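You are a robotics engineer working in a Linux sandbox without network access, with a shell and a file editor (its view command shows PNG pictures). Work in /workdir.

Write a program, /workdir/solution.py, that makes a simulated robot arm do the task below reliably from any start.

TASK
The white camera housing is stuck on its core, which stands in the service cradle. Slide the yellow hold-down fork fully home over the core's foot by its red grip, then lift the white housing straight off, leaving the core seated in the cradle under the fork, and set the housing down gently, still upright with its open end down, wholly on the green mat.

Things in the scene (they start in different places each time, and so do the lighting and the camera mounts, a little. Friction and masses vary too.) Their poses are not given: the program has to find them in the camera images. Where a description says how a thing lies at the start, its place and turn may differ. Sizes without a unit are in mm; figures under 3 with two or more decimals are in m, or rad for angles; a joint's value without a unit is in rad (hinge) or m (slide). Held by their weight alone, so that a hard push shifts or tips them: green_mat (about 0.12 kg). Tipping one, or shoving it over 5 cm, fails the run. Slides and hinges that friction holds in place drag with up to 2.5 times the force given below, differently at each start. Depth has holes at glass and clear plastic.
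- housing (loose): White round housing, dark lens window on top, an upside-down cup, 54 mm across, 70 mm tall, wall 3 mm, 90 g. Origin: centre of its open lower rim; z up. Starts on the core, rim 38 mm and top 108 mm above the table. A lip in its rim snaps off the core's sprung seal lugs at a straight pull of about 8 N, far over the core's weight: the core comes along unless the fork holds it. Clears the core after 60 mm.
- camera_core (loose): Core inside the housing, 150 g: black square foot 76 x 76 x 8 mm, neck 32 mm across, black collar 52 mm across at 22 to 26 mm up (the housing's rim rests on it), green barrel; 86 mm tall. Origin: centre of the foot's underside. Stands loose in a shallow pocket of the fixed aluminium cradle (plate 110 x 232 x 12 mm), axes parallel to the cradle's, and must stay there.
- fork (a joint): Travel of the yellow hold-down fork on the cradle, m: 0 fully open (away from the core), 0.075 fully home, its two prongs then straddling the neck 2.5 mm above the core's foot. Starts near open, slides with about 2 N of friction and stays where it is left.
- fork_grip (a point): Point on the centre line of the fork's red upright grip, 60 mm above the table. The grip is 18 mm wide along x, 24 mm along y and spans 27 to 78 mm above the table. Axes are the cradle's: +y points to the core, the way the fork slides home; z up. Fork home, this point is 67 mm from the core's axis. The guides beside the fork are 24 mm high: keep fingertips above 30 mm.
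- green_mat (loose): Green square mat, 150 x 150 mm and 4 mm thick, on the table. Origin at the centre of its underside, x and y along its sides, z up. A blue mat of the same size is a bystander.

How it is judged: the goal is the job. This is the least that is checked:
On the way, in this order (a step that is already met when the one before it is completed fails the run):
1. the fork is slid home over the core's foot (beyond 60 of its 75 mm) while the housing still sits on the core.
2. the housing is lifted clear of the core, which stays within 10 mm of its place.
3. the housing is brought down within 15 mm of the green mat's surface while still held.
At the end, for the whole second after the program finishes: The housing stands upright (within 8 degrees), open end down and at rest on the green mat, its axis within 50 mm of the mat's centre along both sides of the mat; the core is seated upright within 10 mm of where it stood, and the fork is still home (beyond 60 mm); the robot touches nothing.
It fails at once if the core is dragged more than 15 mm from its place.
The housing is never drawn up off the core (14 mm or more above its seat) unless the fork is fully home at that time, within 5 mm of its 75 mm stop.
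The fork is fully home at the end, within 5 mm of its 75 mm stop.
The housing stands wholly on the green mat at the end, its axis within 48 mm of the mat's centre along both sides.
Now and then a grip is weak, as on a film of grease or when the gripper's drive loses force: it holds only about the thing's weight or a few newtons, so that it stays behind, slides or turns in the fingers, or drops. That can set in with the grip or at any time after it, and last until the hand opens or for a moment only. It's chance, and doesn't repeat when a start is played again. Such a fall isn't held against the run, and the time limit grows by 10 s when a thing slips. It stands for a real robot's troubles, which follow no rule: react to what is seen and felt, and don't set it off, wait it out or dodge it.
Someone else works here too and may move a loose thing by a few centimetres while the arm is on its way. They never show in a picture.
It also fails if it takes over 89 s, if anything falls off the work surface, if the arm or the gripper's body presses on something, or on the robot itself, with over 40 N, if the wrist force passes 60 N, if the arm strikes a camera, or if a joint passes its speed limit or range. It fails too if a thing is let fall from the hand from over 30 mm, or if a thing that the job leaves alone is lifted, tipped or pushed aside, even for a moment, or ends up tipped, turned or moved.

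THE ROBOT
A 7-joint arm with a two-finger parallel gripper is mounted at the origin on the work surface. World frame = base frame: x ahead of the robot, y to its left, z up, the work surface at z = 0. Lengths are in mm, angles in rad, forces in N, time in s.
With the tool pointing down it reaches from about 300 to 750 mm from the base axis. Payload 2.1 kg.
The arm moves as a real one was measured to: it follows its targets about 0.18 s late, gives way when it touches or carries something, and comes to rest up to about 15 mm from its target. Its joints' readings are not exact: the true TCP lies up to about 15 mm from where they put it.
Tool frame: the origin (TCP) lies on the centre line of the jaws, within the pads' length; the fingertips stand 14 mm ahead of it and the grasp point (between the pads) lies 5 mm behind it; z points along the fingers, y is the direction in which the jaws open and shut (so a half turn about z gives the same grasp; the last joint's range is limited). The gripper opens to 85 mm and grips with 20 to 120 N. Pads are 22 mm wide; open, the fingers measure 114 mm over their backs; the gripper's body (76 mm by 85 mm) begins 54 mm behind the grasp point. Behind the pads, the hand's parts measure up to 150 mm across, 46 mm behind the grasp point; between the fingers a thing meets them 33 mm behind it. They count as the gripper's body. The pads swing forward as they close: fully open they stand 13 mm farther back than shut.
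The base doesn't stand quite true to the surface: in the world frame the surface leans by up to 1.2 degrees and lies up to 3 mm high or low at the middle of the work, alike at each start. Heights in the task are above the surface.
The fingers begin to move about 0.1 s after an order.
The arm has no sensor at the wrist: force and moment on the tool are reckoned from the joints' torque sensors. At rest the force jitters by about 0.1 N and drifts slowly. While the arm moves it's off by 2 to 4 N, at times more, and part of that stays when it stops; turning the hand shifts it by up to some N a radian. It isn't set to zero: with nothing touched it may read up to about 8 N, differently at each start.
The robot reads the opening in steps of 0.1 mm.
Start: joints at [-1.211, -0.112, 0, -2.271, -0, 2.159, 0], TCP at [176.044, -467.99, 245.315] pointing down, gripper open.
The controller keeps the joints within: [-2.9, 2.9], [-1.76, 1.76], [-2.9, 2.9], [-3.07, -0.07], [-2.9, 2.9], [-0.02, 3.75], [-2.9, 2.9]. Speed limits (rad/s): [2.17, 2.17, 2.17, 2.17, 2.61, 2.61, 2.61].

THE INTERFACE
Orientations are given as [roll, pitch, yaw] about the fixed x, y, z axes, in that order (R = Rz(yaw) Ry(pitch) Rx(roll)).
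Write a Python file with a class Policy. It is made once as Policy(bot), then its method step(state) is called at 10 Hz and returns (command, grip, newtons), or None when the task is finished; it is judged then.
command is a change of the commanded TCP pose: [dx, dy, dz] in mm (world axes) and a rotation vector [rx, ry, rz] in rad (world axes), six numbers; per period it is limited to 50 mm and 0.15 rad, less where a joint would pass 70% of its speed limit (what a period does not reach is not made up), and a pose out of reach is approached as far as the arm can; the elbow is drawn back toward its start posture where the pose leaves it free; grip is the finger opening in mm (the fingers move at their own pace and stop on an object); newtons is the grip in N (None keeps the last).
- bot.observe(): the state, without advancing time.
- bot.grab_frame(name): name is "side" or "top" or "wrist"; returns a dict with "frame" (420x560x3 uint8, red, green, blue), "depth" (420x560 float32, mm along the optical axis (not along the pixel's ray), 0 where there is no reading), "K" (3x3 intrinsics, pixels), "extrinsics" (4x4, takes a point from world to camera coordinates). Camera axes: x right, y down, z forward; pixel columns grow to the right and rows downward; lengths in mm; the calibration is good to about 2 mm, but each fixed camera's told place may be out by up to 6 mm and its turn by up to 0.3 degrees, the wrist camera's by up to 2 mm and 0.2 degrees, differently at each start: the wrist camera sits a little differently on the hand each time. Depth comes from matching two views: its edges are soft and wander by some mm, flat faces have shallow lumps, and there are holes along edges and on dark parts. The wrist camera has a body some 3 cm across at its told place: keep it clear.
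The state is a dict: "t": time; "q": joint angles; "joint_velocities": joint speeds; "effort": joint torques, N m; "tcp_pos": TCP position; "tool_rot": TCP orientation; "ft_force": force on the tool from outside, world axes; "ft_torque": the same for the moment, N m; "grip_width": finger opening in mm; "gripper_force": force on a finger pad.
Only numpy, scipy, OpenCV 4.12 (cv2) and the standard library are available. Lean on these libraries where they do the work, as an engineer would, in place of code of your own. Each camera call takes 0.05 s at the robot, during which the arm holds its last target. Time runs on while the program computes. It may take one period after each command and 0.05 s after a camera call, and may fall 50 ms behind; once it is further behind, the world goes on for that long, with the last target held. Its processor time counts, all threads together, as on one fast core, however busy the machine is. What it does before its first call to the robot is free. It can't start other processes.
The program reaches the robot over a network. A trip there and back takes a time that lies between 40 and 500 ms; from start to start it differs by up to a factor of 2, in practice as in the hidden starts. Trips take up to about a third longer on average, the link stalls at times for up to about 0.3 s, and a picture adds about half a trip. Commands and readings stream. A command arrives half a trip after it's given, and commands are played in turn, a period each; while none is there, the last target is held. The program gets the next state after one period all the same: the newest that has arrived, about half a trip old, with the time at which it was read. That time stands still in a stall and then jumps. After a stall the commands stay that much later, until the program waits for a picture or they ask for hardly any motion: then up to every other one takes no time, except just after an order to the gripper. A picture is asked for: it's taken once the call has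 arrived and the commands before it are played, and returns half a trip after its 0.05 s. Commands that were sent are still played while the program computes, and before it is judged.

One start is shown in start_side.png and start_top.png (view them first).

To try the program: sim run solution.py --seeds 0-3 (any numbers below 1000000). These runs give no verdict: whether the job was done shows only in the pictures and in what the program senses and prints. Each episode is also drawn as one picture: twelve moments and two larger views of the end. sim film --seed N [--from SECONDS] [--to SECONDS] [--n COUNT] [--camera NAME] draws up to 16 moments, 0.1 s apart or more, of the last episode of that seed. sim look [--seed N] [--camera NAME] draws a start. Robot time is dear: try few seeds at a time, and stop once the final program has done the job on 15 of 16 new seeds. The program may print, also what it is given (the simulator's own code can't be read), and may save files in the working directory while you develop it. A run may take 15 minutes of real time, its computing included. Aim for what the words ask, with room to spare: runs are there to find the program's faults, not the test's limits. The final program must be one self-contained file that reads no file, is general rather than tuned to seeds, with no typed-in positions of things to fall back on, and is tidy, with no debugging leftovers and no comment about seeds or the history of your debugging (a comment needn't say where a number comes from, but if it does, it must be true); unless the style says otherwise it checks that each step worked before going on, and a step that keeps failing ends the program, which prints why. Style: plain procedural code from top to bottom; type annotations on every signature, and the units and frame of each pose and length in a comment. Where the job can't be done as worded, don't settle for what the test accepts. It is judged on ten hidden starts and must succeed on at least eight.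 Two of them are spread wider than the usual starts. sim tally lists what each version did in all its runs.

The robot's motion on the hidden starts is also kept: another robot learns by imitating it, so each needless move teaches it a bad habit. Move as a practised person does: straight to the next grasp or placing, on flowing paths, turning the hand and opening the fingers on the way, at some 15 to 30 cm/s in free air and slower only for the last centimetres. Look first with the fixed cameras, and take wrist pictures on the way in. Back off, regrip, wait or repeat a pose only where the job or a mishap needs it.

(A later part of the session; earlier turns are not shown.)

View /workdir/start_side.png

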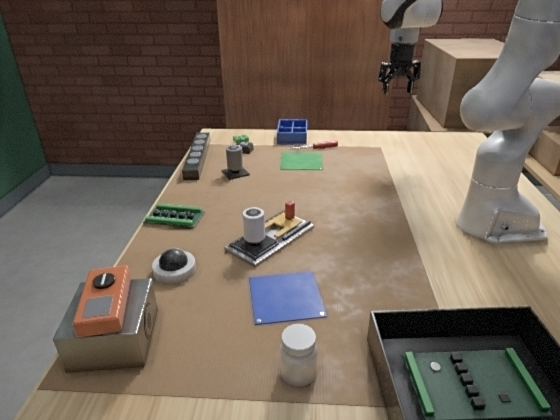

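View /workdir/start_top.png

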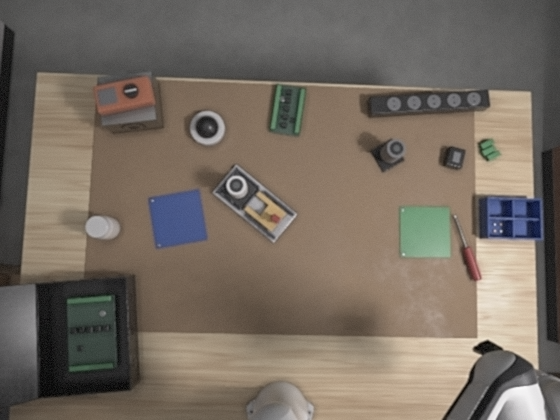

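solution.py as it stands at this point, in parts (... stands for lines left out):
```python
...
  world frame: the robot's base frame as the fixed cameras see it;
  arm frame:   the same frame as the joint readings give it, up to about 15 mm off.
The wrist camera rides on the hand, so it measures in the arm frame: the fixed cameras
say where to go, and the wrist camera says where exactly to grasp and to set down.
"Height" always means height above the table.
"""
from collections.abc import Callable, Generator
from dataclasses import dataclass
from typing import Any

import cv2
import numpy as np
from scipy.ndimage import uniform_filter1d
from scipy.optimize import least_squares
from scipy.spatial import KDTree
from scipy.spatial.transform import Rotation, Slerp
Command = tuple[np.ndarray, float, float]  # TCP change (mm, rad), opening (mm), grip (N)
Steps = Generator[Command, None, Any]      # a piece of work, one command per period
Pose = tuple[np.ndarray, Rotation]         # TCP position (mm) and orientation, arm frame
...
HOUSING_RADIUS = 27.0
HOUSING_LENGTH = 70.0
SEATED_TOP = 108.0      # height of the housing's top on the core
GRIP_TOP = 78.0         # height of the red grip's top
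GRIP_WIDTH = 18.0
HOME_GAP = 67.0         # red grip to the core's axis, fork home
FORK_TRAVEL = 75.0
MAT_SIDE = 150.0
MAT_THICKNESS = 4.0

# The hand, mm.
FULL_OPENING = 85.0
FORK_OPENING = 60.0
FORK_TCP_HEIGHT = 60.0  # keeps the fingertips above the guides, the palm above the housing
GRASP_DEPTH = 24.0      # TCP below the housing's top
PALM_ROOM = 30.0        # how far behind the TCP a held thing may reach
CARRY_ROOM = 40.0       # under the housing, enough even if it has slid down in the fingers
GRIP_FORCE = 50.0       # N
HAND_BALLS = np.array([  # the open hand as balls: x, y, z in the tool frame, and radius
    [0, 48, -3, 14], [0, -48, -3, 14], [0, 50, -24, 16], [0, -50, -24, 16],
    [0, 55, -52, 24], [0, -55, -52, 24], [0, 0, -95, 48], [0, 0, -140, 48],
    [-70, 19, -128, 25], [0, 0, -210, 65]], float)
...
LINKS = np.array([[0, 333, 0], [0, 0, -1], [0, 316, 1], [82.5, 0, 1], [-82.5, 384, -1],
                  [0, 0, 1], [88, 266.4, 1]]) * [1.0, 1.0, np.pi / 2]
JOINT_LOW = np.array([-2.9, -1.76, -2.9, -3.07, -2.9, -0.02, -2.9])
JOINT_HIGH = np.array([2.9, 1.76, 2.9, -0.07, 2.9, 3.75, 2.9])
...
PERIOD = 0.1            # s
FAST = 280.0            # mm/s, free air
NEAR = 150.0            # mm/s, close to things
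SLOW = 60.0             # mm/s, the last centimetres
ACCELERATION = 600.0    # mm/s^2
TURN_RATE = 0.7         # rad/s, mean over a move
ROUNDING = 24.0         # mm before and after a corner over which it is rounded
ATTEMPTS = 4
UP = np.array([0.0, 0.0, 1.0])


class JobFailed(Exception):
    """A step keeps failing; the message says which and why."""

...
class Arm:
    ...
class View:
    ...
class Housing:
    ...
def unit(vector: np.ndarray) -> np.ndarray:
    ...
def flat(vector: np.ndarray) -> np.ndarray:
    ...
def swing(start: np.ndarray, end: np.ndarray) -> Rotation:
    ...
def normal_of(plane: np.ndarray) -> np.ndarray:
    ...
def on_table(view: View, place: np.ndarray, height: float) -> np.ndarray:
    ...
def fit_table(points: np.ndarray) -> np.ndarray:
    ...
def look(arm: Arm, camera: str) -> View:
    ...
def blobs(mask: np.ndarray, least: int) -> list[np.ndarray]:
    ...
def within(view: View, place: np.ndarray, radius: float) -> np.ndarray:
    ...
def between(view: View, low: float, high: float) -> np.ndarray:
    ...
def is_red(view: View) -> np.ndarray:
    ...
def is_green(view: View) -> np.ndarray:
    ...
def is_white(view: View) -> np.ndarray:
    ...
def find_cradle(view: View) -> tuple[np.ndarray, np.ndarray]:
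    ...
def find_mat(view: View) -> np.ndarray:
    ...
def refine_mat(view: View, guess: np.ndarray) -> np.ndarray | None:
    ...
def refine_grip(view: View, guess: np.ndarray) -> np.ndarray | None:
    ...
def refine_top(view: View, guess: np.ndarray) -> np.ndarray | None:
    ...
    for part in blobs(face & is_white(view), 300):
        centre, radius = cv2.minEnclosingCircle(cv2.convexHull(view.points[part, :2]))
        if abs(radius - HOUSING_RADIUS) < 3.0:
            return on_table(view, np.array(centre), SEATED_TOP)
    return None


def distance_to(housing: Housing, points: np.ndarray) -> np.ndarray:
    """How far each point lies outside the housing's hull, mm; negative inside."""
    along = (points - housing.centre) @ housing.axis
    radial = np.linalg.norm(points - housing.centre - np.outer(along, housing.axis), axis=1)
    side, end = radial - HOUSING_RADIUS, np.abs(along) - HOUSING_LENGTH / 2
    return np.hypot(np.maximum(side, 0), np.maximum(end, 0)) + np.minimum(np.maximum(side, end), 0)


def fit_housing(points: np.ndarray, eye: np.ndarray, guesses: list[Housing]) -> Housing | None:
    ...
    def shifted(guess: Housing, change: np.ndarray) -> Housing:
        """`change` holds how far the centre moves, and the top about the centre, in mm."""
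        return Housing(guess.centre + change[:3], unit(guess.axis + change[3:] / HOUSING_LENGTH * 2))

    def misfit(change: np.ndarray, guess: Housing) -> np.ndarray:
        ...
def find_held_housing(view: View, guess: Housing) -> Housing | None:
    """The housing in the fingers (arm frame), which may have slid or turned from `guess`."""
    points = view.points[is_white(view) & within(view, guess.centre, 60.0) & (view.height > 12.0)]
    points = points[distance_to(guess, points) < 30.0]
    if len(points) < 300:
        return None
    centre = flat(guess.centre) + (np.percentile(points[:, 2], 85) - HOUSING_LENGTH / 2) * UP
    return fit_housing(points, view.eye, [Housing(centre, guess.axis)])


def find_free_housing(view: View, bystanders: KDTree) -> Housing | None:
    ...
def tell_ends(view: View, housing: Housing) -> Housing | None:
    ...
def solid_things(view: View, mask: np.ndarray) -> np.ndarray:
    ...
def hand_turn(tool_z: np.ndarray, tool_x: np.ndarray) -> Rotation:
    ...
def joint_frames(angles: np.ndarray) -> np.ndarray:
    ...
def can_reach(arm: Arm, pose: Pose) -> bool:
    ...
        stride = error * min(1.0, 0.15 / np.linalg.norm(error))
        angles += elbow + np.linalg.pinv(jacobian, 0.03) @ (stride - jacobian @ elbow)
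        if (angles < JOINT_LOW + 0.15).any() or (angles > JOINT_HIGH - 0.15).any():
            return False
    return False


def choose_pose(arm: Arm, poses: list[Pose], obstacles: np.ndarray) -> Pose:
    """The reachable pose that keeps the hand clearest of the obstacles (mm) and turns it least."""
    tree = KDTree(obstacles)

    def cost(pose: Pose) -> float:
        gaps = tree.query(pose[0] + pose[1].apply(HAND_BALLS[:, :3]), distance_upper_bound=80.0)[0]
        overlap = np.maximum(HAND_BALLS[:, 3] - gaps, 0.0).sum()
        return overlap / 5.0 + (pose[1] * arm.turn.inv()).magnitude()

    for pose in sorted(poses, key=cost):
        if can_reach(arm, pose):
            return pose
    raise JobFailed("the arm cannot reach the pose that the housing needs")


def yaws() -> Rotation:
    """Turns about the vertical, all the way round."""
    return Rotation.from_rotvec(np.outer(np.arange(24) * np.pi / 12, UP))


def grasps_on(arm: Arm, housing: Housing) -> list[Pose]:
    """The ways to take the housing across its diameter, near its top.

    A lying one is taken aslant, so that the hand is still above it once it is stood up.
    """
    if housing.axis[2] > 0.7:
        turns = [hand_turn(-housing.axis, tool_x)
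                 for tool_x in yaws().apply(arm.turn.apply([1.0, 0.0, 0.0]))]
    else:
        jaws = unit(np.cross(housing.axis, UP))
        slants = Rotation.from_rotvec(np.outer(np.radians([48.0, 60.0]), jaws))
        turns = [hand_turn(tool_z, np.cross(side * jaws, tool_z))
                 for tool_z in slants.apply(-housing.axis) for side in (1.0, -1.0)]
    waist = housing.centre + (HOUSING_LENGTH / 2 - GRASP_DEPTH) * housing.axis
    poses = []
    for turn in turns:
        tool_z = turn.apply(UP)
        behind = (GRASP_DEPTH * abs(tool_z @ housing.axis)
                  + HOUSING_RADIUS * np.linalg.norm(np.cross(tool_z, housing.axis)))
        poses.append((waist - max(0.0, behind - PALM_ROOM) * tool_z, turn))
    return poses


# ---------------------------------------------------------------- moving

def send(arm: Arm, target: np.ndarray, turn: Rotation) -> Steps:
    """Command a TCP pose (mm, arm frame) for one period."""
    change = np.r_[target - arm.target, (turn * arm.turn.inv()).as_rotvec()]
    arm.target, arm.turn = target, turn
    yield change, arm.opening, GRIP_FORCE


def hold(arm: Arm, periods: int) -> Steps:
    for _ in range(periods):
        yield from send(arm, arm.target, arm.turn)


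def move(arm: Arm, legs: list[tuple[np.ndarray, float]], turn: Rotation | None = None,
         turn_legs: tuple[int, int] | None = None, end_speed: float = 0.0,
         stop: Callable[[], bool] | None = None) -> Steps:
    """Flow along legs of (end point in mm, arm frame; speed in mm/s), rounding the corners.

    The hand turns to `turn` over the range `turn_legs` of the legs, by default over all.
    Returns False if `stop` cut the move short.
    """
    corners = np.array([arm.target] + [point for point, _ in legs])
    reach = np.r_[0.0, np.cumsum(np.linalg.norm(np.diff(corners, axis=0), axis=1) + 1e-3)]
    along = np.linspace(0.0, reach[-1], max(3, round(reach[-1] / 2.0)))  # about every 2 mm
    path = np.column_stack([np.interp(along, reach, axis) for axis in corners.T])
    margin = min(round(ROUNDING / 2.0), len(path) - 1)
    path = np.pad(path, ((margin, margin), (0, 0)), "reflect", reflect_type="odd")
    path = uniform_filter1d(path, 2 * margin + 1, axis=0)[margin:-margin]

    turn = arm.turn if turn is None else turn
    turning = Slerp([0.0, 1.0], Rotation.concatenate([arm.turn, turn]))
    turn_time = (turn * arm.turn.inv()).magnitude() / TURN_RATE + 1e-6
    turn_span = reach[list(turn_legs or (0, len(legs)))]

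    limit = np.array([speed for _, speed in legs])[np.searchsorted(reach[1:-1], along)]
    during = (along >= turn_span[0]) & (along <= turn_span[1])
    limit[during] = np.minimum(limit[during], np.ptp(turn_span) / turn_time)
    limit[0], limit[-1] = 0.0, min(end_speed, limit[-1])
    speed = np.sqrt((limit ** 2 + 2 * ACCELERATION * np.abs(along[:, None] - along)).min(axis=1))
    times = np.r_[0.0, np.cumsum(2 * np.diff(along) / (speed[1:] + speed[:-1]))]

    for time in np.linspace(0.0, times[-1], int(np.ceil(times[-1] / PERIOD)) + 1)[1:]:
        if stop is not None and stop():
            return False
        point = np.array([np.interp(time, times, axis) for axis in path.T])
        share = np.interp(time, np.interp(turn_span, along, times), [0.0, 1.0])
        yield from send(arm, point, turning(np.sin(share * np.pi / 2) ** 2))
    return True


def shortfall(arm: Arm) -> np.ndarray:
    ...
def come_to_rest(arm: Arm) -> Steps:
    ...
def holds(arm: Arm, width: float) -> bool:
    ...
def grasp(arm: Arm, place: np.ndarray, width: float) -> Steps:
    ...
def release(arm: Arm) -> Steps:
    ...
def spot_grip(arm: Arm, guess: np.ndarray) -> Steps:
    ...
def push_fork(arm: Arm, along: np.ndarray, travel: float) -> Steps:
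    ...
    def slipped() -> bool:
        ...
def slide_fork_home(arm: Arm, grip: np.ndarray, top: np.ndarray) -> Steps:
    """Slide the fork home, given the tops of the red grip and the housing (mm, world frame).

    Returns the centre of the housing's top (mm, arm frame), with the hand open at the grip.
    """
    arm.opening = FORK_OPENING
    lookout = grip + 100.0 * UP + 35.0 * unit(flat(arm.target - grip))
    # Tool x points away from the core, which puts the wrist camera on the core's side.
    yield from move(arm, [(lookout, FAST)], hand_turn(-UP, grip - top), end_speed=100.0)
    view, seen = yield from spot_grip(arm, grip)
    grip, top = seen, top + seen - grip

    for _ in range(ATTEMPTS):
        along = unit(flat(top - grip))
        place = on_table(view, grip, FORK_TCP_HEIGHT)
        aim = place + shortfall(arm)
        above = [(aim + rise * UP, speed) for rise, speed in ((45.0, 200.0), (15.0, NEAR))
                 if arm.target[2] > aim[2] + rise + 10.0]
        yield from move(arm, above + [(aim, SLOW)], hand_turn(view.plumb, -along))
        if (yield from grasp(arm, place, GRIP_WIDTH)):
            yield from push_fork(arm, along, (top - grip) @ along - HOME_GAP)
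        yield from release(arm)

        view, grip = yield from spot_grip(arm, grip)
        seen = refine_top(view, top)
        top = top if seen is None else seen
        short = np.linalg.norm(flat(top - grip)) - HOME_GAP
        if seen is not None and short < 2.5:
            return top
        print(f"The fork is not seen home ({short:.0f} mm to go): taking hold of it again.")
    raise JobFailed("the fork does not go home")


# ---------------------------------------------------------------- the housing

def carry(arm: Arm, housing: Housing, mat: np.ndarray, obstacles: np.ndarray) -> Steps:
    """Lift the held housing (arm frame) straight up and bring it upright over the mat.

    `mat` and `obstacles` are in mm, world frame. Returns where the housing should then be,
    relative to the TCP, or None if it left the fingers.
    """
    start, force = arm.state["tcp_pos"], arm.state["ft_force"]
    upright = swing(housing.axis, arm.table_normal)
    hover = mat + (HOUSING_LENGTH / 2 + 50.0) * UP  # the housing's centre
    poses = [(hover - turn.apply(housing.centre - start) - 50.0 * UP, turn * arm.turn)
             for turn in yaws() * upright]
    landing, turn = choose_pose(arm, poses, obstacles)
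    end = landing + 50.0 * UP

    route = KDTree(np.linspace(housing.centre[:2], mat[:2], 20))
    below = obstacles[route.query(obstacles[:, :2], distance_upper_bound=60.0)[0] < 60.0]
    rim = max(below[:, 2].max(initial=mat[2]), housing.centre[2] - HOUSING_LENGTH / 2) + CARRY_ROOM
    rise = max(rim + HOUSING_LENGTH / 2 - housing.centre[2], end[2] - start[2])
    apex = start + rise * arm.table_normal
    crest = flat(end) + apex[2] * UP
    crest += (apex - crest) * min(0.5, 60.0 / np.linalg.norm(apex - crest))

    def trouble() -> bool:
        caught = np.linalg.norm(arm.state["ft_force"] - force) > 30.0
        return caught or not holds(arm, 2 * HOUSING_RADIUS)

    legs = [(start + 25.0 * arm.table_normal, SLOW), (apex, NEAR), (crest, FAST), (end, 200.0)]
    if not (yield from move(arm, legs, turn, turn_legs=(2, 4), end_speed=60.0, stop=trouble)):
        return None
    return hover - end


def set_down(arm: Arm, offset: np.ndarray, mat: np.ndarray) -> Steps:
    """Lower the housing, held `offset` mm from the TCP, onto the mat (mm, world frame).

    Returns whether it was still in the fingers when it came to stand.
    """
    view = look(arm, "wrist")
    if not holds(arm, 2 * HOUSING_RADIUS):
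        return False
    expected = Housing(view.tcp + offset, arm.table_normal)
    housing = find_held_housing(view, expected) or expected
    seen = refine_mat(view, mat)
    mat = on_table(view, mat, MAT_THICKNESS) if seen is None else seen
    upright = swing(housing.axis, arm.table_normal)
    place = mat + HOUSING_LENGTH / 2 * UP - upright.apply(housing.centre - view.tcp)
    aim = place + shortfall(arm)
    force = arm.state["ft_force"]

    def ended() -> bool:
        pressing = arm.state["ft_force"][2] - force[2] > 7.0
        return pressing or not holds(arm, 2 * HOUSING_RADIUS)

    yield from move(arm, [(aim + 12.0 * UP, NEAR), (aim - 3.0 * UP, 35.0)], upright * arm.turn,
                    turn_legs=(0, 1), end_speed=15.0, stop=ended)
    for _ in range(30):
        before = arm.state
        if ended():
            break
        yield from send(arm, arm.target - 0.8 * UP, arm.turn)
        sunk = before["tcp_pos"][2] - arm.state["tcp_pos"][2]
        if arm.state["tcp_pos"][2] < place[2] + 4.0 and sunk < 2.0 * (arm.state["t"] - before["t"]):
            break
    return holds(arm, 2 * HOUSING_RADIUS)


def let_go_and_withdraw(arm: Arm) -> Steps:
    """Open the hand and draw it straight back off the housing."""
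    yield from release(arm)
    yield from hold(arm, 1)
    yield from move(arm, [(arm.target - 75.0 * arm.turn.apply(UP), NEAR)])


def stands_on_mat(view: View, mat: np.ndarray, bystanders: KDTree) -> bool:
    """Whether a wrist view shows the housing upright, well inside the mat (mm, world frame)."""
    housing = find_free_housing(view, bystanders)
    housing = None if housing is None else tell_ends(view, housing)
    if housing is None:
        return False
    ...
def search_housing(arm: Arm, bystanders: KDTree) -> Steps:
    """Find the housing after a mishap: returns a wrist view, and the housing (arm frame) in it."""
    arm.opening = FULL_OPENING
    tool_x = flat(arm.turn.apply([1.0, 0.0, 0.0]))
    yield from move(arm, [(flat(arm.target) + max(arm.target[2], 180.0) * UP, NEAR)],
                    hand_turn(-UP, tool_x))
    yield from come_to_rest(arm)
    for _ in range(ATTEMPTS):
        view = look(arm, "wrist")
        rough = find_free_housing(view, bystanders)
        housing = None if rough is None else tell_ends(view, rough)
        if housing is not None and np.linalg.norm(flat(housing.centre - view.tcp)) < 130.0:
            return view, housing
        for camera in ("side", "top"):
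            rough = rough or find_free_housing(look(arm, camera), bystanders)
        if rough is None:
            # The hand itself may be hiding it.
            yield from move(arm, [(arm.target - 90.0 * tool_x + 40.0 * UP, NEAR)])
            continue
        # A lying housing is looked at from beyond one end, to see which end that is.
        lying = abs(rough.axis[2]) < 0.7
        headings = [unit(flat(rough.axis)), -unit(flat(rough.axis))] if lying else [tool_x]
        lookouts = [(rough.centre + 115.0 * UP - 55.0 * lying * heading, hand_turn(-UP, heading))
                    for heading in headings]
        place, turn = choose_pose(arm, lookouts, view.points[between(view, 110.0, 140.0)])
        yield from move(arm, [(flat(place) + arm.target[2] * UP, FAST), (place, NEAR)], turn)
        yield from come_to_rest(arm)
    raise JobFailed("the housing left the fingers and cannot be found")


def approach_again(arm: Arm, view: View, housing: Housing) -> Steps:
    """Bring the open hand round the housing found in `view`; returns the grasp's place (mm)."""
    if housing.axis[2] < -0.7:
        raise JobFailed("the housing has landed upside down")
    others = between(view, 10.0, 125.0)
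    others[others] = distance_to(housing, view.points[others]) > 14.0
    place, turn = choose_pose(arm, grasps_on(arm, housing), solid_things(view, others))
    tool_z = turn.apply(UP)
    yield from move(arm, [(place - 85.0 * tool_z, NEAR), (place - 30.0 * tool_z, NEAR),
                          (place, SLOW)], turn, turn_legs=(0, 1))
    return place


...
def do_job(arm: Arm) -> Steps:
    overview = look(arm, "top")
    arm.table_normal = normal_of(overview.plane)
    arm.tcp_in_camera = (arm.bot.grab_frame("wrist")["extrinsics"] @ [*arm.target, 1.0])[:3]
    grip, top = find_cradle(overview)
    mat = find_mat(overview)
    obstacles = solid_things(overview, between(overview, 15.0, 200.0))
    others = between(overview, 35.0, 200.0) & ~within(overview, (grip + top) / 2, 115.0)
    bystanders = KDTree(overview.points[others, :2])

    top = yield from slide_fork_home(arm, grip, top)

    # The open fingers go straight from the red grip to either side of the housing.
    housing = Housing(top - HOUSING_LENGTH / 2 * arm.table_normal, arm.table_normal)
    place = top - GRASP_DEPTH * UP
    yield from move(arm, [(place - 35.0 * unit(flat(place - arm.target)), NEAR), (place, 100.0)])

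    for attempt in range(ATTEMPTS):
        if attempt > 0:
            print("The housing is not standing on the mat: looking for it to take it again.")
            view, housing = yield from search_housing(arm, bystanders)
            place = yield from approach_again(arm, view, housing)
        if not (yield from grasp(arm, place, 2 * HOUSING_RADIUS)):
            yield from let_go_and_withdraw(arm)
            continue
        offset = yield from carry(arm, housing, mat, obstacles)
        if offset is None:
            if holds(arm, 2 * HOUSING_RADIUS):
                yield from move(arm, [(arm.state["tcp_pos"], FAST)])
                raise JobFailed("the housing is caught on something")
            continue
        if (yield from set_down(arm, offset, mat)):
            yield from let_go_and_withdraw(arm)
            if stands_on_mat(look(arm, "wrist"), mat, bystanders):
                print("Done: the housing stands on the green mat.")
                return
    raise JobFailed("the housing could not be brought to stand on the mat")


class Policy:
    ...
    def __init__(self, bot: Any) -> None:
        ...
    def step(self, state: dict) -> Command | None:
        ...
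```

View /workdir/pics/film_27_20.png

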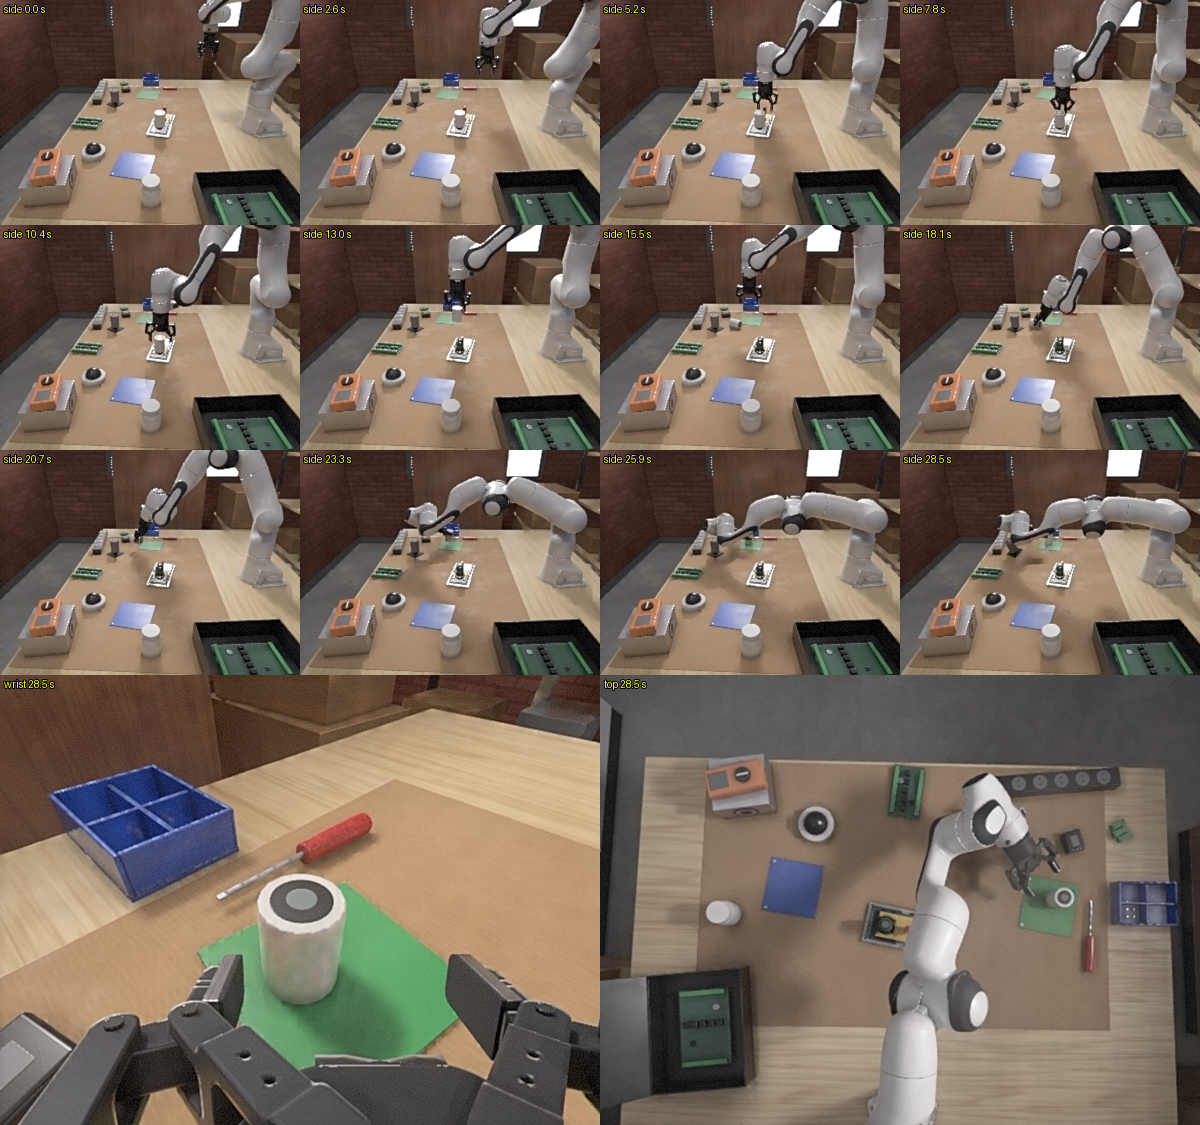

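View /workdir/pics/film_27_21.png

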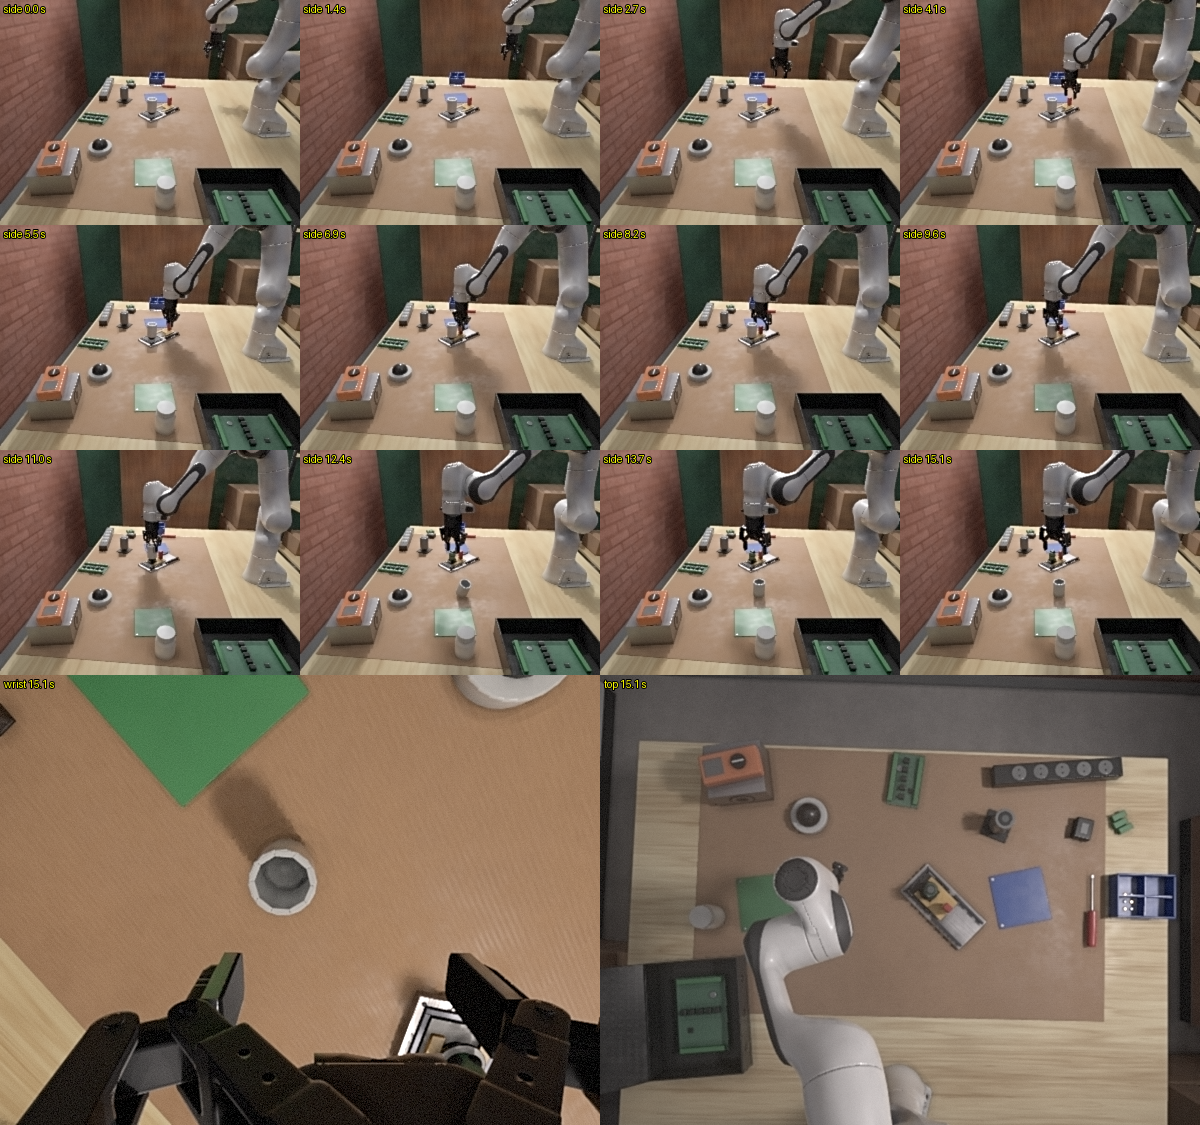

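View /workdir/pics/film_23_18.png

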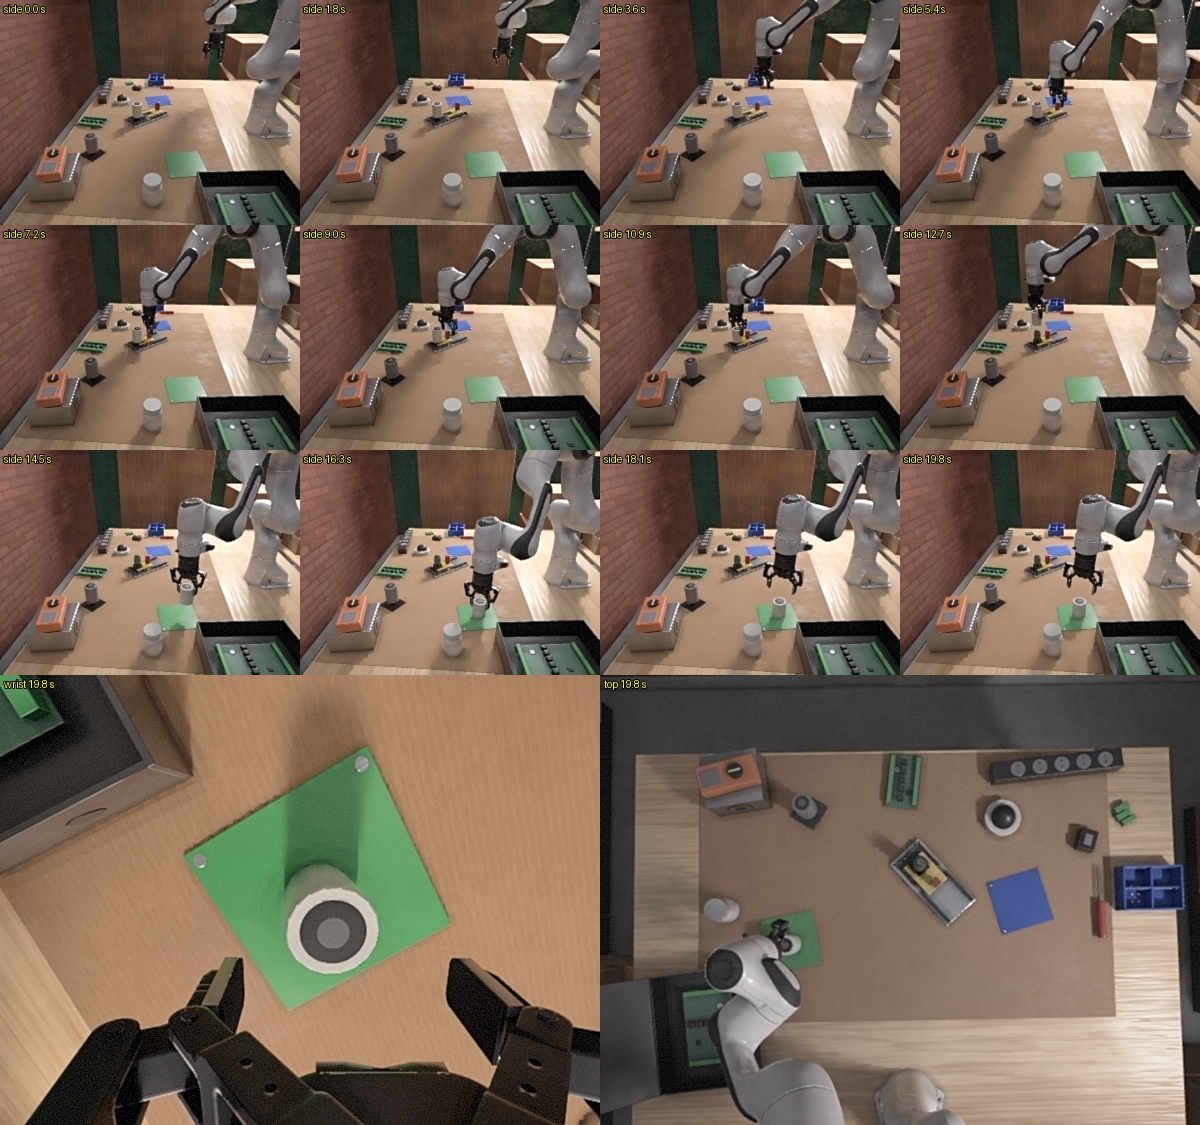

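```bash
cd /workdir; python3 - <<'E'
s=open('solution.py').read()
def rep(a,b):
    global s
    assert s.count(a)==1,a
    s=s.replace(a,b)
def span(a,b,new):
    global s
    i=s.index(a);j=s.index(b,i);s=s[:i]+new+s[j:]
rep('''def distance_to(''','''def half_height(axis: np.ndarray) -> float:
    """How far the housing reaches above and below its centre with its axis so, mm."""
    return HOUSING_LENGTH / 2 * abs(axis[2]) + HOUSING_RADIUS * np.linalg.norm(axis[:2])


def distance_to(''')
rep("(np.percentile(points[:, 2], 85) - HOUSING_LENGTH / 2) * UP","(np.percentile(points[:, 2], 90) - half_height(guess.axis)) * UP")
rep('''        return Housing(guess.centre + change[:3], unit(guess.axis + change[3:] / HOUSING_LENGTH * 2))''',
'''        return Housing(guess.centre + change[:3],
                       unit(HOUSING_LENGTH / 2 * guess.axis + change[3:]))''')
span("def choose_pose","# ---------------------------------------------------------------- moving",'''def choose_pose(arm: Arm, poses: list[Pose], obstacles: np.ndarray) -> Pose:
    """The reachable pose that keeps the hand clear of the obstacles (mm) and turns it least.

    A slanted hand is best pointed across the arm: pointed at the base, it brings the elbow low.
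    """
    tree = KDTree(obstacles)

    def cost(pose: Pose) -> float:
        place, turn = pose
        gaps = tree.query(place + turn.apply(HAND_BALLS[:, :3]), distance_upper_bound=80.0)[0]
        overlap = np.maximum(HAND_BALLS[:, 3] - gaps, 0.0).sum()
        outward = turn.apply(UP) @ unit(flat(place))
        return overlap / 5.0 + max(outward, -3.0 * outward) + (turn * arm.turn.inv()).magnitude()

    for pose in sorted(poses, key=cost):
        if can_reach(arm, pose):
            return pose
    raise JobFailed("the arm cannot reach the pose that the housing needs")


def yaws() -> Rotation:
    """Turns about the vertical, all the way round."""
    return Rotation.from_rotvec(np.outer(np.arange(24) * np.pi / 12, UP))


def least_skew(arm: Arm, pose: Pose) -> Rotation:
    """The least turn about the vertical that brings `pose` within the joints' ranges."""
    for degrees in sorted(range(-20, 21, 4), key=abs):
        skew = Rotation.from_rotvec(np.radians(degrees) * UP)
        if can_reach(arm, (pose[0], skew * pose[1])):
            return skew
    raise JobFailed("the hand cannot be lined up with the cradle")


def grasps_on(arm: Arm, housing: Housing) -> list[Pose]:
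    """The ways to take the housing (arm frame) across its diameter, near one end.

    Unless it is upright it is taken aslant, so the hand is still above it after a quarter turn.
    """
    end = -housing.axis if housing.axis[2] < -STEEP else housing.axis
    if abs(housing.axis[2]) > STEEP:
        jaw_lines = yaws().apply(arm.turn.apply([0.0, 1.0, 0.0]))
        slants = [0.0] if housing.axis[2] > 0 else [42.0]
    else:
        jaw_lines = [np.cross(end, UP)]
        slants = [48.0, 60.0]
    waist = housing.centre + (HOUSING_LENGTH / 2 - GRASP_DEPTH) * end
    poses = []
    for jaws, slant, side in product(jaw_lines, np.radians(slants), (1.0, -1.0)):
        jaws = unit(jaws - (jaws @ end) * end)
        tool_z = Rotation.from_rotvec(slant * jaws).apply(-end)
        behind = GRASP_DEPTH * np.cos(slant) + HOUSING_RADIUS * np.sin(slant)
        poses.append((waist - max(0.0, behind - PALM_ROOM) * tool_z,
                      hand_turn(tool_z, np.cross(side * jaws, tool_z))))
    return poses


''')
rep("from dataclasses import dataclass\n","from dataclasses import dataclass\nfrom itertools import product\n")
rep("MAT_THICKNESS = 4.0\n","MAT_THICKNESS = 4.0\nSTEEP = 0.7             # z of the housing's unit axis beyond which it stands rather than lies\n")
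rep("ATTEMPTS = 4","ATTEMPTS = 5")
rep("margin = min(round(ROUNDING / 2.0), len(path) - 1)","margin = max(1, int(min(ROUNDING, reach[-1] - reach[-2]) / 2.0) - 1)  # the end stays straight")
rep('''    # Tool x points away from the core, which puts the wrist camera on the core's side.
    yield from move(arm, [(lookout, FAST)], hand_turn(-UP, grip - top), end_speed=100.0)
''','''    # Tool x points away from the core, which puts the wrist camera on the core's side.
    square = hand_turn(-UP, grip - top)
    skew = least_skew(arm, (top, square))
    yield from move(arm, [(lookout, FAST)], skew * square, end_speed=100.0)
''')
rep("hand_turn(view.plumb, -along))","hand_turn(view.plumb, skew.apply(-along)))")
span("def carry(","def let_go_and",'''def carry(arm: Arm, housing: Housing, mat: np.ndarray, obstacles: np.ndarray) -> Steps:
    """Lift the held housing (arm frame) straight up and bring it over the mat, upright.

    One that is upside down is brought lying, to be taken again by its other end.
    `mat` and `obstacles` are in mm, world frame. Returns how the housing should then hang,
    its centre counted from the TCP, or None if it left the fingers.
    """
    start, force = arm.state["tcp_pos"], arm.state["ft_force"]
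    axis = arm.table_normal if housing.axis[2] > -STEEP else -unit(flat(arm.turn.apply(UP)))
    resting = mat + half_height(axis) * UP  # the housing's centre
    poses = [(resting - change.apply(housing.centre - start), change * arm.turn)
             for change in yaws() * swing(housing.axis, axis)]
    landing, turn = choose_pose(arm, poses, obstacles)
    hover = landing + 55.0 * UP

    route = KDTree(np.linspace(housing.centre[:2], mat[:2], 20))
    below = obstacles[route.query(obstacles[:, :2], distance_upper_bound=60.0)[0] < 60.0]
    underside = housing.centre[2] - half_height(housing.axis)
    rise = max(below[:, 2].max(initial=underside) - underside + CARRY_ROOM, hover[2] - start[2])
    apex = start + rise * arm.table_normal
    crest = flat(hover) + apex[2] * UP
    crest += (apex - crest) * min(0.5, 60.0 / np.linalg.norm(apex - crest))

    def caught() -> bool:
        return np.linalg.norm(arm.state["ft_force"] - force) > 30.0

    def trouble() -> bool:
        return caught() or not holds(arm, 2 * HOUSING_RADIUS)

    legs = [(start + 25.0 * arm.table_normal, SLOW), (apex, NEAR), (crest, FAST), (hover, 200.0)]
    change = turn * arm.turn.inv()
    if (yield from move(arm, legs, turn, turn_legs=(2, 4), end_speed=SLOW, stop=trouble)):
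        return Housing(resting - landing, change.apply(housing.axis))
    if caught():
        yield from move(arm, [(arm.state["tcp_pos"], FAST)])
        raise JobFailed("the housing is caught on something")
    return None


def set_down(arm: Arm, held: Housing, mat: np.ndarray) -> Steps:
    """Lower the housing (its centre counted from the TCP) onto the mat (mm, world frame).

    A last look shows where the mat is now and how the housing really sits in the fingers.
    Returns whether it was still held when it came to rest.
    """
    view = look(arm, "wrist")
    expected = Housing(view.tcp + held.centre, held.axis)
    housing = find_held_housing(view, expected) or expected
    seen = refine_mat(view, mat)
    mat = on_table(view, mat, MAT_THICKNESS) if seen is None else seen
    axis = arm.table_normal if held.axis[2] > STEEP else unit(flat(housing.axis))
    level = swing(housing.axis, axis)
    place = mat + half_height(axis) * UP - level.apply(housing.centre - view.tcp)
    aim = place + shortfall(arm)
    force = arm.state["ft_force"]

    def ended() -> bool:
        pressing = arm.state["ft_force"][2] - force[2] > 7.0
        return pressing or not holds(arm, 2 * HOUSING_RADIUS)

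    yield from move(arm, [(aim + 12.0 * UP, NEAR), (aim - 4.0 * UP, 35.0)], level * arm.turn,
                    turn_legs=(0, 1), stop=ended)
    for _ in range(40):
        before = arm.state
        if ended():
            break
        yield from send(arm, arm.target - 0.4 * UP, arm.turn)
        sunk = before["tcp_pos"][2] - arm.state["tcp_pos"][2]
        if arm.state["tcp_pos"][2] < place[2] + 3.0 and sunk < 2.0 * (arm.state["t"] - before["t"]):
            break
    return holds(arm, 2 * HOUSING_RADIUS)


''')
rep("tool_x = flat(arm.turn.apply([1.0, 0.0, 0.0]))","tool_x = unit(flat(arm.turn.apply([1.0, 0.0, 0.0])))")
rep("lying = abs(rough.axis[2]) < 0.7","lying = abs(rough.axis[2]) < STEEP")
rep('''    if housing.axis[2] < -0.7:
        raise JobFailed("the housing has landed upside down")
''','')
rep('''    yield from move(arm, [(place - 85.0 * tool_z, NEAR), (place - 30.0 * tool_z, NEAR),
                          (place, SLOW)], turn, turn_legs=(0, 1))
''','''    run_in = max(70.0, (place[2] - on_table(view, place, 125.0)[2]) / tool_z[2])  # above the core
    legs = [(place - run_in * tool_z, NEAR), (place - 30.0 * tool_z, NEAR), (place, SLOW)]
    yield from move(arm, legs, turn, turn_legs=(0, 1))
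''')
span("        offset = yield from carry","            yield from let_go_and_withdraw(arm)\n            if stands",'''        held = yield from carry(arm, housing, mat, obstacles)
        if held is not None and (yield from set_down(arm, held, mat)):
''')
open('solution.py','w').write(s)
E
python3 - <<'E'
import numpy as np
from solution import *
arm=Arm(None,{'q':np.array([0,.3,0,-2.1,0,2.4,1.5])},np.array([500,0,180.]),hand_turn(-UP,np.array([0,-1,0.])),np.array([-1.211,-.112,0,-2.271,0,2.159,0]))
for ax in ([0,0,1.],[0,0,-1.],[1.,0,0],[-1.,0,0],[0,1.,0]):
    p,t=choose_pose(arm,grasps_on(arm,Housing(np.array([550,100,35.]),np.array(ax))),np.empty((0,3)));print(ax,p.round(),t.apply(UP).round(2))
g=move(arm,[(arm.target,100)],Rotation.from_rotvec([0,.5,0])*arm.turn);print(len(list(g)))
g=move(arm,[(arm.target,100)]);print(len(list(g)))
E
mk(){ (cat solution.py harness.txt; echo "MODE=$2"; cat inj.txt) > $1; }
mk t3.py "('drop',17)"; sim run t3.py --seeds 20-23
```

```text
[0, 0, 1.0] [550. 100.  46.] [ 0.  0. -1.]
[0, 0, -1.0] [549. 104.  50.] [ 0.17 -0.65 -0.74]
[1.0, 0, 0] [564. 100.  40.] [-0.5   0.   -0.87]
[-1.0, 0, 0] [536. 100.  40.] [ 0.5   0.   -0.87]
[0, 1.0, 0] [550. 114.  40.] [ 0.   -0.5  -0.87]
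seed 20: ran (43.46 s, 0.05 s of it while the program computed)
  peaks (forces smoothed over 0.04 s; joint_speed as a share of its limit): {'wrist_N': 11.67, 'joint_speed': 0.65}; upsets: ['green_mat was moved 26 mm at 13.7 s']
  printed:
    The housing is not standing on the mat: looking for it to take it again.
    The housing is not standing on the mat: looking for it to take it again.
    Done: the housing stands on the green mat.
    /workdir/d/r1799217021.901.pkl
seed 21: ran (23.71 s, 0.07 s of it while the program computed)
  peaks (forces smoothed over 0.04 s; joint_speed as a share of its limit): {'wrist_N': 10.11, 'joint_speed': 0.52}
  printed:
    The housing is not standing on the mat: looking for it to take it again.
    Done: the housing stands on the green mat.
    /workdir/d/r1799217008.455.pkl
seed 22: ran (26.7 s, 0.07 s of it while the program computed)
  peaks (forces smoothed over 0.04 s; joint_speed as a share of its limit): {'wrist_N': 8.55, 'joint_speed': 0.43}
  printed:
    The housing is not standing on the mat: looking for it to take it again.
    Done: the housing stands on the green mat.
    /workdir/d/r1799216966.079.pkl
seed 23: ran (42.88 s, 0.29 s of it while the program computed)
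  peaks (forces smoothed over 0.04 s; joint_speed as a share of its limit): {'wrist_N': 14.43, 'joint_speed': 0.49}
  printed:
    The housing is not standing on the mat: looking for it to take it again.
    The housing is not standing on the mat: looking for it to take it again.
    Done: the housing stands on the green mat.
    /workdir/d/r1799217010.416.pkl
seed 20 drawn, picture: /workdir/pics/film_31_20.png
seed 21 drawn, picture: /workdir/pics/film_31_21.png
seed 22 drawn, picture: /workdir/pics/film_31_22.png
seed 23 drawn, picture: /workdir/pics/film_31_23.png
4 run
/workdir/solution.py:513: RuntimeWarning: divide by zero encountered in divide
  times = np.r_[0.0, np.cumsum(2 * np.diff(along) / (speed[1:] + speed[:-1]))]
Traceback (most recent call last):
  File "<stdin>", line 6, in <module>
  File "/workdir/solution.py", line 515, in move
    for time in np.linspace(0.0, times[-1], int(np.ceil(times[-1] / PERIOD)) + 1)[1:]:
                                            ~~~^^^^^^^^^^^^^^^^^^^^^^^^^^^^^
OverflowError: cannot convert float infinity to integer
```

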